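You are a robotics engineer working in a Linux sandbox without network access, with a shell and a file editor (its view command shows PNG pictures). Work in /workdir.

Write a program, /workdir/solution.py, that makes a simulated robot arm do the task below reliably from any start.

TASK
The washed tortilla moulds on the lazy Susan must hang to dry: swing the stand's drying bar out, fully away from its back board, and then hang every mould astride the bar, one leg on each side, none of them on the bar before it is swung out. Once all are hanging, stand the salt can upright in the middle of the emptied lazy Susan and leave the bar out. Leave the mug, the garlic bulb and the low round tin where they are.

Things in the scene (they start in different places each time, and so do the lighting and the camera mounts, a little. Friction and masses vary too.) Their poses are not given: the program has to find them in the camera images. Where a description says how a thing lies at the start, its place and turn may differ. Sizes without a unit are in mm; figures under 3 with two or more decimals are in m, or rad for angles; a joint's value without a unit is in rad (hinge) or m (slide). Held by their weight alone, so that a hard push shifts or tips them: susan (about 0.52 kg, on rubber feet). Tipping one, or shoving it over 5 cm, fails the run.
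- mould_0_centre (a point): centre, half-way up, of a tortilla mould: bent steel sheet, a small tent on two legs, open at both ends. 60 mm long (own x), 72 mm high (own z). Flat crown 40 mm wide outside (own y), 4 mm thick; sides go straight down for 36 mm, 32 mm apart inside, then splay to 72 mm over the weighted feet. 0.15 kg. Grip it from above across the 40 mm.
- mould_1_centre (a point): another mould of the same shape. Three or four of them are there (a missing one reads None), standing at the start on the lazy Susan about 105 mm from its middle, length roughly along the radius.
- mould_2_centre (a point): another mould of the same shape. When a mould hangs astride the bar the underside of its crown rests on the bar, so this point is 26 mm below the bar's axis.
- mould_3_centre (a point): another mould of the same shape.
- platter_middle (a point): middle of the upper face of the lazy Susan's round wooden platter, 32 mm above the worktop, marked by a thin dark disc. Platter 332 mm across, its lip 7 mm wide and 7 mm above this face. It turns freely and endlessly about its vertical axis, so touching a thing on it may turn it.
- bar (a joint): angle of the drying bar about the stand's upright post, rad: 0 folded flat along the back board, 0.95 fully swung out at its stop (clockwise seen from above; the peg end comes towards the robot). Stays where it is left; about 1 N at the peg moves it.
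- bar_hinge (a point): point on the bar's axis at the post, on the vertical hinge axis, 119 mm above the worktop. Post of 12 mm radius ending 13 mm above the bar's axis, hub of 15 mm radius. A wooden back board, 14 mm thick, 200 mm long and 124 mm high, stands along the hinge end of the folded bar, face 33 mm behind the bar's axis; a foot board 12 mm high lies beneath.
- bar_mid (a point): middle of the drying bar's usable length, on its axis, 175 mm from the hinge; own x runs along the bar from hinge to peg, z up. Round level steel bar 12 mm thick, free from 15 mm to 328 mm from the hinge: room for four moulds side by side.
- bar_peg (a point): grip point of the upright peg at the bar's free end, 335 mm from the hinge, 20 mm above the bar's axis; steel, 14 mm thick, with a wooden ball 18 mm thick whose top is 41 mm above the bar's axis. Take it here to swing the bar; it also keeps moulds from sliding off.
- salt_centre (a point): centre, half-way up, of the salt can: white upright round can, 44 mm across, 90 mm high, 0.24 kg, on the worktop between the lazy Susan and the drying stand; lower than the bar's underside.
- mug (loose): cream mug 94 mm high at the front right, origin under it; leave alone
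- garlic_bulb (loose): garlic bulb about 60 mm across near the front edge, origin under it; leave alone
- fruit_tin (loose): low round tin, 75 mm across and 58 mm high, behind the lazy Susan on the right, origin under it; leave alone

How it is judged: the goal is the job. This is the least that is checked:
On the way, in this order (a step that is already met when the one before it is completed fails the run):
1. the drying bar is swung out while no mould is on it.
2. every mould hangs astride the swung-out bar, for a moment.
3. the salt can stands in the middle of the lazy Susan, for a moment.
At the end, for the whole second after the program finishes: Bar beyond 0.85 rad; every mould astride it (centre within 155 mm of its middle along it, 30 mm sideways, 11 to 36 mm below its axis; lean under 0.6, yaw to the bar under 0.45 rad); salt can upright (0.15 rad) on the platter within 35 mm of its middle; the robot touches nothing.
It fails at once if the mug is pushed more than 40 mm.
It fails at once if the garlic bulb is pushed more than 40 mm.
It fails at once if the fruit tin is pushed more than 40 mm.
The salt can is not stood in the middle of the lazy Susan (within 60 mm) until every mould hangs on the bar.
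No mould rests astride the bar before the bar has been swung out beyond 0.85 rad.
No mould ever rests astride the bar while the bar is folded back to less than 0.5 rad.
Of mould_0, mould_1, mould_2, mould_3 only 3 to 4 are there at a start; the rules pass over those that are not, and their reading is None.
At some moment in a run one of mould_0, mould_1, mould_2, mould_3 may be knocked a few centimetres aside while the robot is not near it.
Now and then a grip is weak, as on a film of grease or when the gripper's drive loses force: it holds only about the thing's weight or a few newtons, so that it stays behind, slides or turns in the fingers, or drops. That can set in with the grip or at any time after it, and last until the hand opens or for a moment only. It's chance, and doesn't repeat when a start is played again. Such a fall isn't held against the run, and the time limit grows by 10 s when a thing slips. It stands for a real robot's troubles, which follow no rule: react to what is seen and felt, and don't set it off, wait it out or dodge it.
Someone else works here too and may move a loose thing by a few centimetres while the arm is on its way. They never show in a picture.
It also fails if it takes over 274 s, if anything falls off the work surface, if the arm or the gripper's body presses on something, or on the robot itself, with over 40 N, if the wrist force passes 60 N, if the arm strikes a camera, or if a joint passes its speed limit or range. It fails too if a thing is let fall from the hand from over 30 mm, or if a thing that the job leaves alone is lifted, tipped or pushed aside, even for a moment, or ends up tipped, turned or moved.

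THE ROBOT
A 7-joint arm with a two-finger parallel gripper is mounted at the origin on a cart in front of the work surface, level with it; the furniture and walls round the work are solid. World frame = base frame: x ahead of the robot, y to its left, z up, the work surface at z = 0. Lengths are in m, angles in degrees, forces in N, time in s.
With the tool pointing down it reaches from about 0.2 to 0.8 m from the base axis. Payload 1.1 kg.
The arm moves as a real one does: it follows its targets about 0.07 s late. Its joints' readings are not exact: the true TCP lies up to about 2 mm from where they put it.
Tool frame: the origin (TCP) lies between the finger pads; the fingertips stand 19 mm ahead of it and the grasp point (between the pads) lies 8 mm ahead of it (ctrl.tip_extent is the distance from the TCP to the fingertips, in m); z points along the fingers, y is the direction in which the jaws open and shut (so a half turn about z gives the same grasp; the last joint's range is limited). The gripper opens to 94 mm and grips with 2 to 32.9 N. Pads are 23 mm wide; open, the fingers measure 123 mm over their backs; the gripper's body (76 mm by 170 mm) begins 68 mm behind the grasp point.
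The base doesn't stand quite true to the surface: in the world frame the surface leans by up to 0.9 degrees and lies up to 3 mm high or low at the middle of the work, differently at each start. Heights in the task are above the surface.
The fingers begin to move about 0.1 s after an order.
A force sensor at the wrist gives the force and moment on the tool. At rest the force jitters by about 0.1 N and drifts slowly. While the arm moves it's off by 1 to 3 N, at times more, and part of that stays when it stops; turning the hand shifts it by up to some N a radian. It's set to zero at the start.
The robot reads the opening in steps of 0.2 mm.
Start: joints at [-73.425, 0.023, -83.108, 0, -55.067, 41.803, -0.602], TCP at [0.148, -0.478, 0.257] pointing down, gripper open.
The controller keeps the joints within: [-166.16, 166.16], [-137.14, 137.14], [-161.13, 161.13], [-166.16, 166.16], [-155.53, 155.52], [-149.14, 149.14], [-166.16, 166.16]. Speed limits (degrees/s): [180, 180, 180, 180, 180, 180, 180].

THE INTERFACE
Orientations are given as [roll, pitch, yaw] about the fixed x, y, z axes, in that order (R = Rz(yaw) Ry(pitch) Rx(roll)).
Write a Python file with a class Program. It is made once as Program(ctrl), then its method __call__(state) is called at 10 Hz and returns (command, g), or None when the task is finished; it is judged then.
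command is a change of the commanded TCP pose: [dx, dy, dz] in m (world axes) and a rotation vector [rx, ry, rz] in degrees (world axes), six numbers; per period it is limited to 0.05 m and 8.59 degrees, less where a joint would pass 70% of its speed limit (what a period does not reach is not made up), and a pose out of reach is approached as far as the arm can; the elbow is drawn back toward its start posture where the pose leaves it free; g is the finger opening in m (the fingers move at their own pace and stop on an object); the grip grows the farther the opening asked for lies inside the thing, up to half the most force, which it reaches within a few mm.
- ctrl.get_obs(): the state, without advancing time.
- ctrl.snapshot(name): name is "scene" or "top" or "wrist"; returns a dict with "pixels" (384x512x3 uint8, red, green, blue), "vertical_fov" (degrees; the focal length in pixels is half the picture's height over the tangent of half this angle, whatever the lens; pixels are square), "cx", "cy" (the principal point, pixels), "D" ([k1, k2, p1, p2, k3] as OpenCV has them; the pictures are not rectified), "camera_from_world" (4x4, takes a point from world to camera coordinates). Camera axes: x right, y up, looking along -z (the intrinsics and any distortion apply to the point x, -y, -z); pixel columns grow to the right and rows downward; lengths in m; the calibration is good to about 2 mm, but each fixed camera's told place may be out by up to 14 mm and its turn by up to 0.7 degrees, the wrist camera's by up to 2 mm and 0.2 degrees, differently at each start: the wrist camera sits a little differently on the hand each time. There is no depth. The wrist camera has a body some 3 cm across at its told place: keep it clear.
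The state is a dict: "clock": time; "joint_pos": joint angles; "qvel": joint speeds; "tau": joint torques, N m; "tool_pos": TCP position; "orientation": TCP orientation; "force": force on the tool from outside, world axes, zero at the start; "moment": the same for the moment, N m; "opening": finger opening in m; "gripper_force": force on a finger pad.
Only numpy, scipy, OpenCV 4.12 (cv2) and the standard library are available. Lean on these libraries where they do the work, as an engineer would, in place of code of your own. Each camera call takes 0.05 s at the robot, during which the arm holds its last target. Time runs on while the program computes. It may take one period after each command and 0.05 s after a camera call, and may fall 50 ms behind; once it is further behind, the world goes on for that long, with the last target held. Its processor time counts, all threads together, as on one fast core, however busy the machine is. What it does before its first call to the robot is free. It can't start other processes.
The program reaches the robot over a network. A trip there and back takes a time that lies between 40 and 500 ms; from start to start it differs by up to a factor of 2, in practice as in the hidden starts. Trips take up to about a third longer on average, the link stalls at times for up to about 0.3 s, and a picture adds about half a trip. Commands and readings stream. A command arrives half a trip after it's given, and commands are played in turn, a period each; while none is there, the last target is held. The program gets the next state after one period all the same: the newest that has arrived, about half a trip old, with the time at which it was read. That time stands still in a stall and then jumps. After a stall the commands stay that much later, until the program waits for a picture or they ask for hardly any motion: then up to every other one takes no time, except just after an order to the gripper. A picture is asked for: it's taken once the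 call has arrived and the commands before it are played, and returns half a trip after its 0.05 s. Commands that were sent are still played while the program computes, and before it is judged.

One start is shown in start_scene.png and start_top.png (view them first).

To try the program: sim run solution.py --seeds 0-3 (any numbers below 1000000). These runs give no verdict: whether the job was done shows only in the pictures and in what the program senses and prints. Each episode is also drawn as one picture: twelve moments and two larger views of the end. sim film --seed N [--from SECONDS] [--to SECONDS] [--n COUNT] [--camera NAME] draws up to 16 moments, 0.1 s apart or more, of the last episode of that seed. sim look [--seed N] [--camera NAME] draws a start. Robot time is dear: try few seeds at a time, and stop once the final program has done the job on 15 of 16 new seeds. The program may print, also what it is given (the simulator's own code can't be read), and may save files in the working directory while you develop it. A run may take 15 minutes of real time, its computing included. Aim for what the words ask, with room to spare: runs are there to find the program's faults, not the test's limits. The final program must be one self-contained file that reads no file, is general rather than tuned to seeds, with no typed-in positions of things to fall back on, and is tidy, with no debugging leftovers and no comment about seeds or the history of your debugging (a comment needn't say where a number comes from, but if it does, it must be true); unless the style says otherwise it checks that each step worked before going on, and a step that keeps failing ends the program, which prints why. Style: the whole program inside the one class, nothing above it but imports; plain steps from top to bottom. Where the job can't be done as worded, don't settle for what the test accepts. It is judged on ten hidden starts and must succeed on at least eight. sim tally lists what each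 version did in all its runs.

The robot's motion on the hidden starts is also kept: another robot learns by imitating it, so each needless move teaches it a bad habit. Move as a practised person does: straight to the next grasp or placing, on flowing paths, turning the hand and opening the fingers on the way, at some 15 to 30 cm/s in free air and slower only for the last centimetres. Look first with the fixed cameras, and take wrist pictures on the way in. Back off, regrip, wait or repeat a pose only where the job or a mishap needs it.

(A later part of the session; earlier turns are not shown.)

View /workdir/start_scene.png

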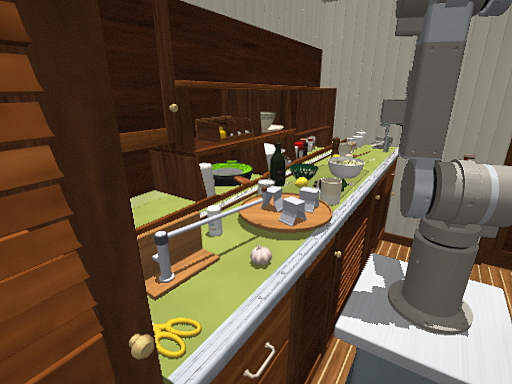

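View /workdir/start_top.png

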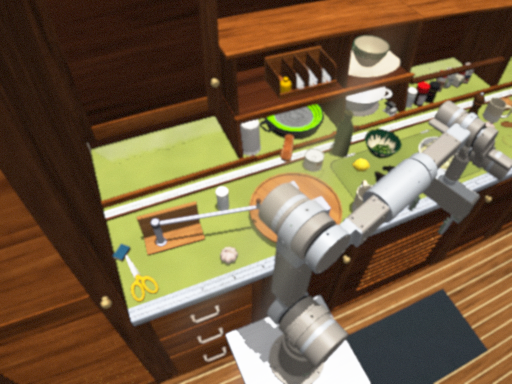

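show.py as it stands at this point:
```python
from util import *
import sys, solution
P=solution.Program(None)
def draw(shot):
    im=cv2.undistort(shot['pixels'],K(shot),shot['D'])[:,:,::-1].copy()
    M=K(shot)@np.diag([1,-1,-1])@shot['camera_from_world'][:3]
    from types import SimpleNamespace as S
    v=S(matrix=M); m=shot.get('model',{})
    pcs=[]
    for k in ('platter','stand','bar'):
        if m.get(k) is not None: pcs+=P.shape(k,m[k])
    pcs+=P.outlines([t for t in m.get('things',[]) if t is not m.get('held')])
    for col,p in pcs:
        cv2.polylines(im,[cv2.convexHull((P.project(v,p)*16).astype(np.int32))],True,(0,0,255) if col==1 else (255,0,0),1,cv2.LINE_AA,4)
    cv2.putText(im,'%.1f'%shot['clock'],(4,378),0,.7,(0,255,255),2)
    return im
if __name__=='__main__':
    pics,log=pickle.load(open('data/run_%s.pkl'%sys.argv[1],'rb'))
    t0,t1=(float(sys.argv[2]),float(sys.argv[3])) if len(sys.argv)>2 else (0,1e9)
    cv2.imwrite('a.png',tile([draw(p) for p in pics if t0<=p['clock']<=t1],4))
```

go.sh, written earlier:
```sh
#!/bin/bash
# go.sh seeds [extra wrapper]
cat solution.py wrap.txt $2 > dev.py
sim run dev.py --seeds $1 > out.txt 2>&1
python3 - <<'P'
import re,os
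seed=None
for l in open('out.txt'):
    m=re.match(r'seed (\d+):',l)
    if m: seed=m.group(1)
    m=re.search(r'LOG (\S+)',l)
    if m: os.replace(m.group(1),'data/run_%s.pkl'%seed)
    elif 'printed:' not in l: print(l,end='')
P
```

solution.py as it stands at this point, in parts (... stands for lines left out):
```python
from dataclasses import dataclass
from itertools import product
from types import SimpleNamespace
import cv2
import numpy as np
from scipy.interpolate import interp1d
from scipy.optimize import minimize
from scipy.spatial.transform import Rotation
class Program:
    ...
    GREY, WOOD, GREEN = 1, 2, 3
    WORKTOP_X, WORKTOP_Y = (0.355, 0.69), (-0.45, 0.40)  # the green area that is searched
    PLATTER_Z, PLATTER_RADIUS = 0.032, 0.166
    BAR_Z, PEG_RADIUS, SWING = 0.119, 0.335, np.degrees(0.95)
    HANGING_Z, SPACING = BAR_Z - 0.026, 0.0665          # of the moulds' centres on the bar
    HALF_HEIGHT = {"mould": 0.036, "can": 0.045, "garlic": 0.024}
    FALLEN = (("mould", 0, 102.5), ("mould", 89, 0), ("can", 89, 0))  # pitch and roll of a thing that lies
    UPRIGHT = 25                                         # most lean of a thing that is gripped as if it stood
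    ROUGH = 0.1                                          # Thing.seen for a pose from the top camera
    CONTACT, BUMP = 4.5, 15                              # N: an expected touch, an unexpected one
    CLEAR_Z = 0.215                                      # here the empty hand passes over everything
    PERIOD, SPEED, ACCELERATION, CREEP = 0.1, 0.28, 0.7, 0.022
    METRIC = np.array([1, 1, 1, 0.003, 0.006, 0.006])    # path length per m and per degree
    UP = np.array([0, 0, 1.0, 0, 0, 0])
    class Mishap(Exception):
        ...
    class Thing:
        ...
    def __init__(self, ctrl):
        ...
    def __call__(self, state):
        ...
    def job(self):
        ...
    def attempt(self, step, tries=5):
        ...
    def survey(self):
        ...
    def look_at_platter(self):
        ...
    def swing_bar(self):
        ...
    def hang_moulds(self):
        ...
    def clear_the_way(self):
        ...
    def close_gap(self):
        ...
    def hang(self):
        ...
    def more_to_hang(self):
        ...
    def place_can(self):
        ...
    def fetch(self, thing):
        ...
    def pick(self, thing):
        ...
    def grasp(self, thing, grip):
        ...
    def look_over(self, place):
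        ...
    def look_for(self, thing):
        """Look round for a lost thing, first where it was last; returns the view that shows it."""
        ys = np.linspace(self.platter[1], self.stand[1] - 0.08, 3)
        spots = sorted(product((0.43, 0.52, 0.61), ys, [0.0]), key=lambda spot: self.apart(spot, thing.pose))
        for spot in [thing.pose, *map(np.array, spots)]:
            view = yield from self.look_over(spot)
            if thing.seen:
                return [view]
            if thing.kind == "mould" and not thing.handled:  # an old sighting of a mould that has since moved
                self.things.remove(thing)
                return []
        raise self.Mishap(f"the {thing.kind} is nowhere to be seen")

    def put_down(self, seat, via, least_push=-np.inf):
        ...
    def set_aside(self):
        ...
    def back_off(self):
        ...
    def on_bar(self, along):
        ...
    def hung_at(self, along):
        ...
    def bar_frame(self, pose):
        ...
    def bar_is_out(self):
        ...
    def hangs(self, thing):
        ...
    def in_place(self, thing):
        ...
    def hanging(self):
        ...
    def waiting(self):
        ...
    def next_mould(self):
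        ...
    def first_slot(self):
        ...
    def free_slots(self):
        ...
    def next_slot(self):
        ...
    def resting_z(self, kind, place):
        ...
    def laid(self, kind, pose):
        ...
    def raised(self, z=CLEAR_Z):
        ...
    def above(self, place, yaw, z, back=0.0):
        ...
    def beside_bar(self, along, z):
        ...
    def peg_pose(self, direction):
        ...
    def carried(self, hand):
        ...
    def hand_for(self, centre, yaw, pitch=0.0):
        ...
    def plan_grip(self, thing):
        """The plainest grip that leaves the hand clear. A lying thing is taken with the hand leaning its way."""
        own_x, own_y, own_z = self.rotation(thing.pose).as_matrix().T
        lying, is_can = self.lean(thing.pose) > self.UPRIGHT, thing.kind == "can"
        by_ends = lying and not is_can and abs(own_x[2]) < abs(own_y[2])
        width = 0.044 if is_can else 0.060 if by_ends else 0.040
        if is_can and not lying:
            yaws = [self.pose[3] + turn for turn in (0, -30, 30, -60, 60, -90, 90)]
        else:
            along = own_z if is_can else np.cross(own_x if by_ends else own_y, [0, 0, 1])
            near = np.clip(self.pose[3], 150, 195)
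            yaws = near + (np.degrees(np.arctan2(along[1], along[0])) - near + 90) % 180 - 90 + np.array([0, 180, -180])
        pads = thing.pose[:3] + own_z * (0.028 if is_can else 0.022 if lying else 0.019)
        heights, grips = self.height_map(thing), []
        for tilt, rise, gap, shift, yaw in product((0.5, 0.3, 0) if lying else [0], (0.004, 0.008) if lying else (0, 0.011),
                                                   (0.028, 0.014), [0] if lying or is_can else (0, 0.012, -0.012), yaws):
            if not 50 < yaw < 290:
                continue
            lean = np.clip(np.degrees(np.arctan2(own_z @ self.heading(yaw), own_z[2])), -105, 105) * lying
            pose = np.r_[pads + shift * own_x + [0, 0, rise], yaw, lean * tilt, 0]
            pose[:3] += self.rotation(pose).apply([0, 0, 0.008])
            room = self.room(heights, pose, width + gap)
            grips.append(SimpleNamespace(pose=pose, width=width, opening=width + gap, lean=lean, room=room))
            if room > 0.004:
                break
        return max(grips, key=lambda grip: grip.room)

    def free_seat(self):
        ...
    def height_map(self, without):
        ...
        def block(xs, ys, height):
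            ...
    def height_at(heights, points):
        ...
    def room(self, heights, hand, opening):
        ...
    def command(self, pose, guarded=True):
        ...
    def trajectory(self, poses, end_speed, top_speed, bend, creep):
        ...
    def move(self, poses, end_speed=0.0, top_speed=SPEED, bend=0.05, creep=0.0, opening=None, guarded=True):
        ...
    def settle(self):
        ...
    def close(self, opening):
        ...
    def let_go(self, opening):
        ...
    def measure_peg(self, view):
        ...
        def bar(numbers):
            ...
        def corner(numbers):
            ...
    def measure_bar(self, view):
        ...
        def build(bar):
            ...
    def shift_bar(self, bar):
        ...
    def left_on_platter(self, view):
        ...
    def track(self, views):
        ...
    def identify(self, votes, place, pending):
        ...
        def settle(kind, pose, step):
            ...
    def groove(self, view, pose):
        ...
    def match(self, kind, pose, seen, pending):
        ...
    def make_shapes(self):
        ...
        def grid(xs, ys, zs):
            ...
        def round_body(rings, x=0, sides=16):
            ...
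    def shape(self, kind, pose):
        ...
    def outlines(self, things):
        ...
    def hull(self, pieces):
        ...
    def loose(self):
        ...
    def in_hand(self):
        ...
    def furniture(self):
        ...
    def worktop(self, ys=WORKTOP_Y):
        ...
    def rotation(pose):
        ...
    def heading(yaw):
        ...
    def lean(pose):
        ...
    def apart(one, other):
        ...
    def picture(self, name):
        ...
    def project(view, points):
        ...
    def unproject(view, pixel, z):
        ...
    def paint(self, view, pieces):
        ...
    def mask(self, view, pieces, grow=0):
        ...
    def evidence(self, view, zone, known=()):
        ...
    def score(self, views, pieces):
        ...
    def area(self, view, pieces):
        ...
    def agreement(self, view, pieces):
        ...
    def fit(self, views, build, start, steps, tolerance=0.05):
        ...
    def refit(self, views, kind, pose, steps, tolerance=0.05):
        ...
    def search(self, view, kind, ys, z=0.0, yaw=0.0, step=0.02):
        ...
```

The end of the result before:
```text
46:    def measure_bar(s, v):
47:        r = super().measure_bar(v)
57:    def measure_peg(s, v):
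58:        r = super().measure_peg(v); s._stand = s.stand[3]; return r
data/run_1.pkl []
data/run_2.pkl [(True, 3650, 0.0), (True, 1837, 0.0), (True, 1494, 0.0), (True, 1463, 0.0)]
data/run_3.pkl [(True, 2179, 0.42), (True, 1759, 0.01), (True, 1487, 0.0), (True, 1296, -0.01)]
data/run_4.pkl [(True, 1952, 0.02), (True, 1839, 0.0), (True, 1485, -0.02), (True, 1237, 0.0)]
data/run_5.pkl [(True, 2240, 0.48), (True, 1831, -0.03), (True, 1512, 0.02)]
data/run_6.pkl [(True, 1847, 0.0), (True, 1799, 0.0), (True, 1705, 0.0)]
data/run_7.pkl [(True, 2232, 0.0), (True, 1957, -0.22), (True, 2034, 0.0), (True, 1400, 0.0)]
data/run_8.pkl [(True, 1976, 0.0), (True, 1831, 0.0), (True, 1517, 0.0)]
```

```bash
cd /workdir; ./go.sh 1 topple.txt; python3 show.py 1 9 200; cp a.png b.png; ./go.sh 2 gap.txt
```

View /workdir/b.png

```text
seed 1: ran (104.36 s, 2.18 s of it while the program computed)
  peaks (forces smoothed over 0.04 s; joint_speed as a share of its limit): {'wrist_N': 19.95, 'joint_speed': 0.58}; upsets: ['mould_1 knocked at 35.9 s']
    2.1      garlic [0.3952 0.0004 0.024  0.     0.     0.    ] 0.193 0.1278
    7.9 swung -0.0759
    9.5      garlic [ 0.3967 -0.0037  0.024   0.      0.      0.    ] 0.8552 0.1693
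    11.9 LAY [  0.4596  -0.1508   0.0999 224.5241 -46.       0.    ]
    11.9 seat [  0.4225  -0.1755   0.0717 210.      46.       0.    ]
    16.9 seated -0.012
    16.9 s, hang_moulds: rig
    18.1 plan [  0.426   -0.1735   0.0758 210.      46.       0.    ] 92.0 0.0044
    20.1      mould [  0.4456  -0.1633   0.0597 299.8839   0.     102.5   ] 0.9623 0.0385
    20.1      garlic [ 0.3965 -0.003   0.0243  0.      0.      0.    ] 0.8501 0.1764
    20.1 plan [  0.4234  -0.176    0.0698 209.8839  30.75     0.    ] 102.5 0.0042
    21.3      mould [  0.4457  -0.1635   0.0597 299.7189   0.     102.5   ] 0.9188 0.0359
    21.3      garlic [ 0.3965 -0.0029  0.0243  0.      0.      0.    ] 0.8573 0.167
    21.3 plan [  0.4235  -0.1762   0.0698 209.7189  30.75     0.    ] 102.5 0.0042
    23.6 seat [  0.4171  -0.1755   0.1034 210.     -55.       0.    ]
    27.6 seated 0.0004
    30.1      garlic [ 0.3958 -0.0026  0.0243  0.      0.      0.    ] 0.8488 0.1781
    38.0 seated -0.0033
    40.5 s, hang_moulds: the mould is not where it was
    50.1 seated 0.0017
    59.0 seated 0.0022
    61.7      garlic [ 0.4   -0.     0.024  0.     0.     0.   ] 0.8489 0.18
    64.2 LAY [  0.4728   0.0598   0.0766 120.     -46.       0.    ]
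    64.2 seat [  0.49     0.0086   0.0273 270.      46.       0.    ]
    69.3 seated -0.0012
    69.3 s, place_can: rig
    72.9      can [  0.4781   0.0421   0.0211 268.2042  89.       0.    ] 0.9671 0.034
    72.9 plan [  0.4771   0.0085   0.0313 268.2042  44.5      0.    ] 89.0 0.0084
    74.4      can [  0.4786   0.0417   0.0264 269.6309  93.1476   1.2201] 0.8908 0.0499
    74.4      garlic [ 0.3972 -0.0042  0.0243  0.      0.      0.    ] 0.8719 0.1496
    74.4 plan [  0.4776   0.008    0.0344 268.4089  46.5734   0.    ] 93.1469 0.009
    77.0 seat [  0.4949   0.0319   0.0786 120.     -46.5734   0.    ]
    82.8 seated -0.012
    85.5      can [  0.4767   0.0475   0.0211 117.9856  89.       0.    ] 0.959 0.0436
    85.5 plan [  0.4925   0.0178   0.0313 117.9856 -44.5      0.    ] -89.0 0.0084
    87.0      can [  0.479    0.0479   0.0211 299.0173  89.       0.    ] 0.9507 0.0475
    87.0      garlic [ 0.3983 -0.0019  0.0243  0.      0.      0.    ] 0.8273 0.2118
    87.0 plan [  0.4953   0.0186   0.0313 119.0173 -44.5      0.    ] -89.0 0.0084
    89.7 seat [  0.4852   0.0487   0.0791 120.      44.5      0.    ]
    94.0 seated 0.0024
    101.6 seated 0.0003
    Done: 3 moulds hang on the bar and the can stands on the lazy Susan.
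    102.6 final can [ 0.0008 -0.0001] hung [ 0.1869 -0.002   0.0534 -0.0003  0.1165 -0.0021]
seed 1 drawn, picture: /workdir/pics/film_32_1.png
1 run
seed 2: ran (15.7 s, 0.38 s of it while the program computed)
  peaks (forces smoothed over 0.04 s; joint_speed as a share of its limit): {'wrist_N': 9.71, 'joint_speed': 0.5}; upsets: ['salt was moved 19 mm at 5.9 s']
    8.3 swung -0.225
    Traceback (most recent call last):
      File "/workdir/dev.py", line 902, in __call__
        try: r = super().__call__(st)
                 ~~~~~~~~~~~~~~~~^^^^
      File "/workdir/dev.py", line 55, in __call__
        return next(self.steps, None)
      File "/workdir/dev.py", line 938, in job
        yield from super().job()
      File "/workdir/dev.py", line 68, in job
        yield from self.attempt(self.hang_moulds, tries=10)
      File "/workdir/dev.py", line 75, in attempt
        return (yield from step())
                ^^^^^^^^^^^^^^^^^
      File "/workdir/dev.py", line 139, in hang_moulds
        yield from self.hang()
      File "/workdir/dev.py", line 949, in hang
        yield from super().hang()
      File "/workdir/dev.py", line 177, in hang
        if not self.measure_bar(view) or not self.bar_is_out():
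               ~~~~~~~~~~~~~~~~^^^^^^
      File "/workdir/dev.py", line 926, in measure_bar
        if s.VERBOSE or not r or abs(s.stand[3] - s.bar[3] - 54.4) > 1.2: s.log('bar', r, s.stand[3] - s.bar[3])
                                                                          ~~~~~^^^^^^^^^^^^^^^^^^^^^^^^^^^^^^^^^
      File "/workdir/dev.py", line 912, in log
        print(round(s.state["clock"], 1), *[np.round(w, 4) if not isinstance(w, str) else w for w in what])
                                            ~~~~~~~~^^^^^^
    numpy._core._exceptions._UFuncOutputCastingError: Cannot cast ufunc 'multiply' output from dtype('float64') to dtype('bool') with casting rule 'same_kind'
    
seed 2 drawn, picture: /workdir/pics/film_33_2.png
1 run
```

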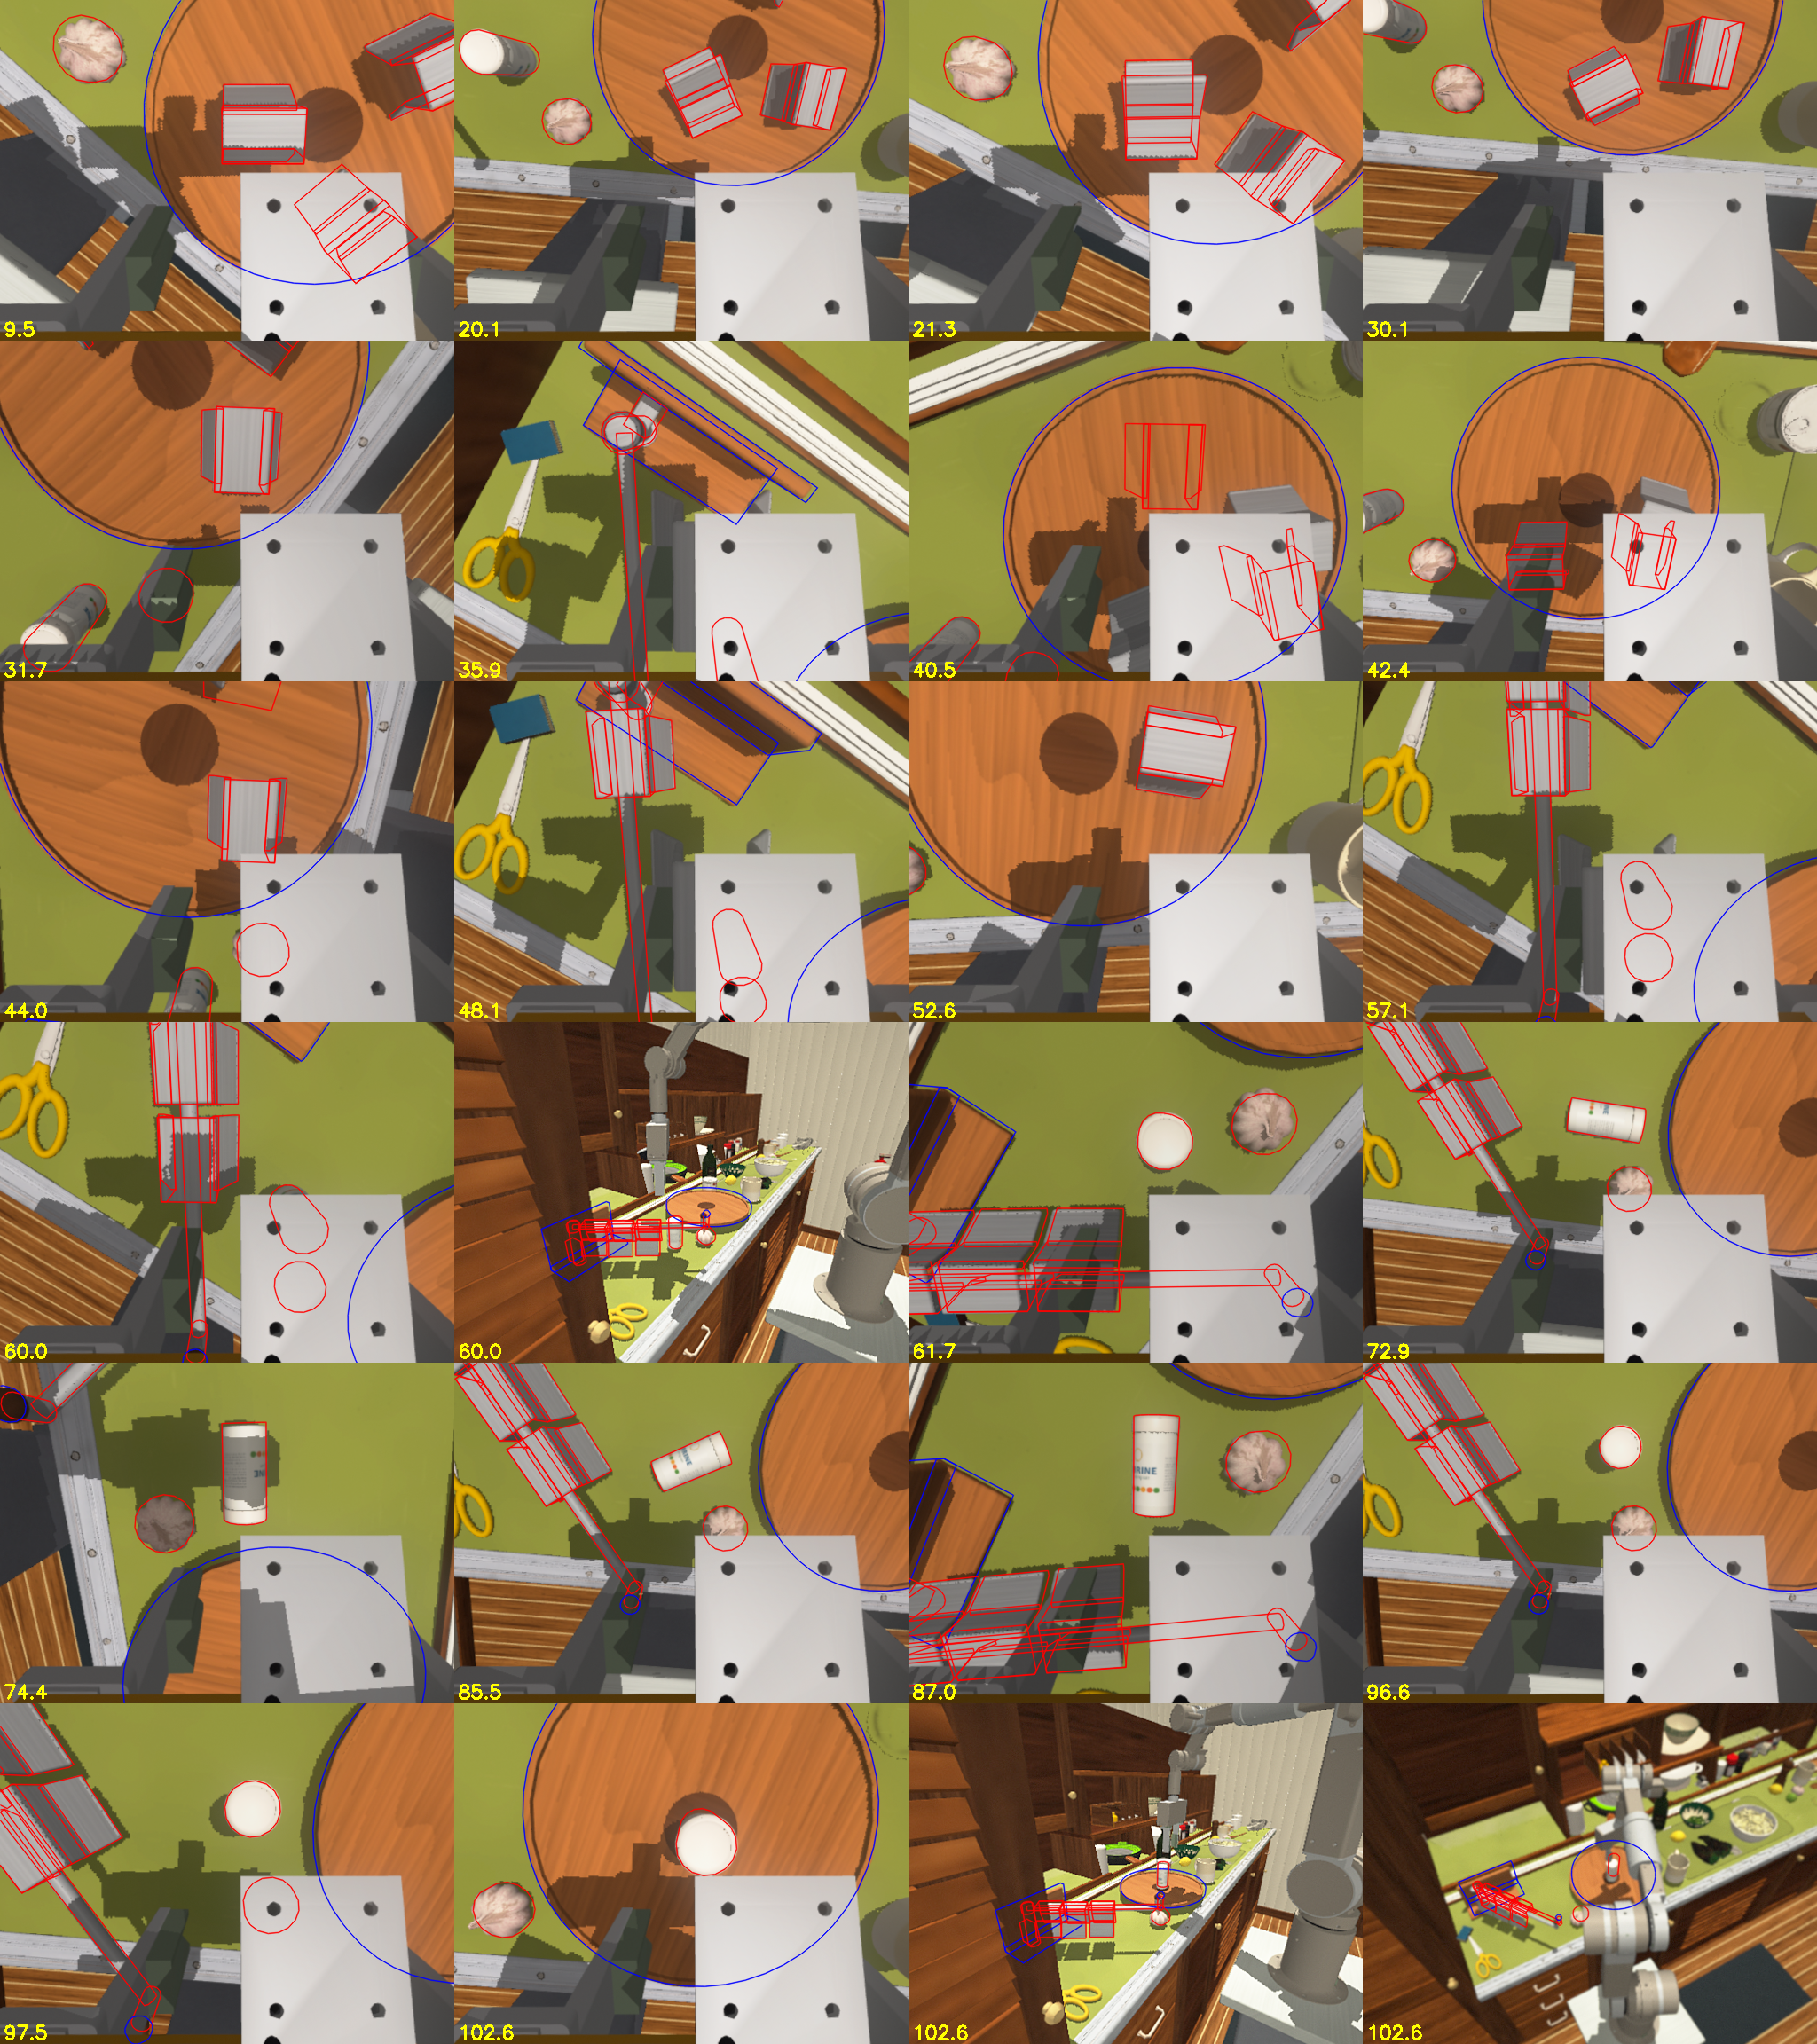

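```bash
cd /workdir; python3 - <<'E'
s=open('solution.py').read()
def rep(a,b):
    global s
    assert s.count(a)==1,(s.count(a),a)
    s=s.replace(a,b)
rep('''        pads = thing.pose[:3] + own_z * (0.028 if is_can else 0.022 if lying else 0.019)
''','''        pads = thing.pose[:3] + own_z * (0.02 if not is_can else 0.005 if lying else 0.028)
''')
rep('''        for spot in [thing.pose, *map(np.array, spots)]:
            view = yield from self.look_over(spot)
            if thing.seen:
                return [view]
            if thing.kind == "mould" and not thing.handled:  # an old sighting of a mould that has since moved
''','''        turned_away = thing.kind == "mould" and not thing.handled  # it can only have moved on or with the platter
        for spot in [self.platter if turned_away else thing.pose, *map(np.array, spots)]:
            view = yield from self.look_over(spot)
            if thing.seen:
                return [view]
            if turned_away:  # it is listed at its new place, or the last look at the platter will find it
''')
open('solution.py','w').write(s)
E
sed -i "s/s.log('bar', r, /s.log('bar', str(r), /" wrap.txt; ./go.sh 2 gap.txt; python3 show.py 2 50 200
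```

View /workdir/a.png

```text
seed 2: ran (87.43 s, 1.24 s of it while the program computed)
  peaks (forces smoothed over 0.04 s; joint_speed as a share of its limit): {'wrist_N': 17.86, 'joint_speed': 0.54}; upsets: ['salt was moved 19 mm at 5.9 s', 'mould_3 knocked at 47.8 s']
    8.3 swung -0.0773
    14.3 bar True 55.7188
    16.1 seated 0.0056
    16.1 close gap
    19.5 seated 0.0013
    28.1 seated 0.001
    31.4 RIG can [  0.476    0.1231   0.0767 127.6211   0.       0.    ]
    34.6 seated 0.0015
    43.5 seated 0.0023
    46.8 set aside can
    49.5 seated 0.0002
    58.6 seated -0.0019
    58.6 RIG fold
    63.3 bar True 43.0625
    64.3 bar False 43.0625
    64.3 s, hang_moulds: the bar is not in the picture
    65.6 bar False 43.0625
    66.7 bar False 43.0625
    66.7 s, hang_moulds: the bar is not in the picture
    68.0 bar False 43.0625
    69.1 bar False 43.0625
    69.1 s, hang_moulds: the bar is not in the picture
    70.3 bar False 43.0625
    71.5 bar False 43.0625
    71.5 s, hang_moulds: the bar is not in the picture
    72.7 bar False 43.0625
    73.9 bar False 43.0625
    73.9 s, hang_moulds: the bar is not in the picture
    75.1 bar False 43.0625
    76.2 bar False 43.0625
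    76.2 s, hang_moulds: the bar is not in the picture
    77.5 bar False 43.0625
    78.6 bar False 43.0625
    78.6 s, hang_moulds: the bar is not in the picture
    79.9 bar False 43.0625
    81.0 bar False 43.0625
    81.0 s, hang_moulds: the bar is not in the picture
    82.3 bar False 43.0625
    83.4 bar False 43.0625
    83.4 s, hang_moulds: the bar is not in the picture
    84.7 bar False 43.0625
    85.8 bar False 43.0625
    85.8 s, hang_moulds: the bar is not in the picture
    Stopped: 10 tries failed, the last in hang_moulds: the bar is not in the picture
seed 2 drawn, picture: /workdir/pics/film_34_2.png
1 run
```

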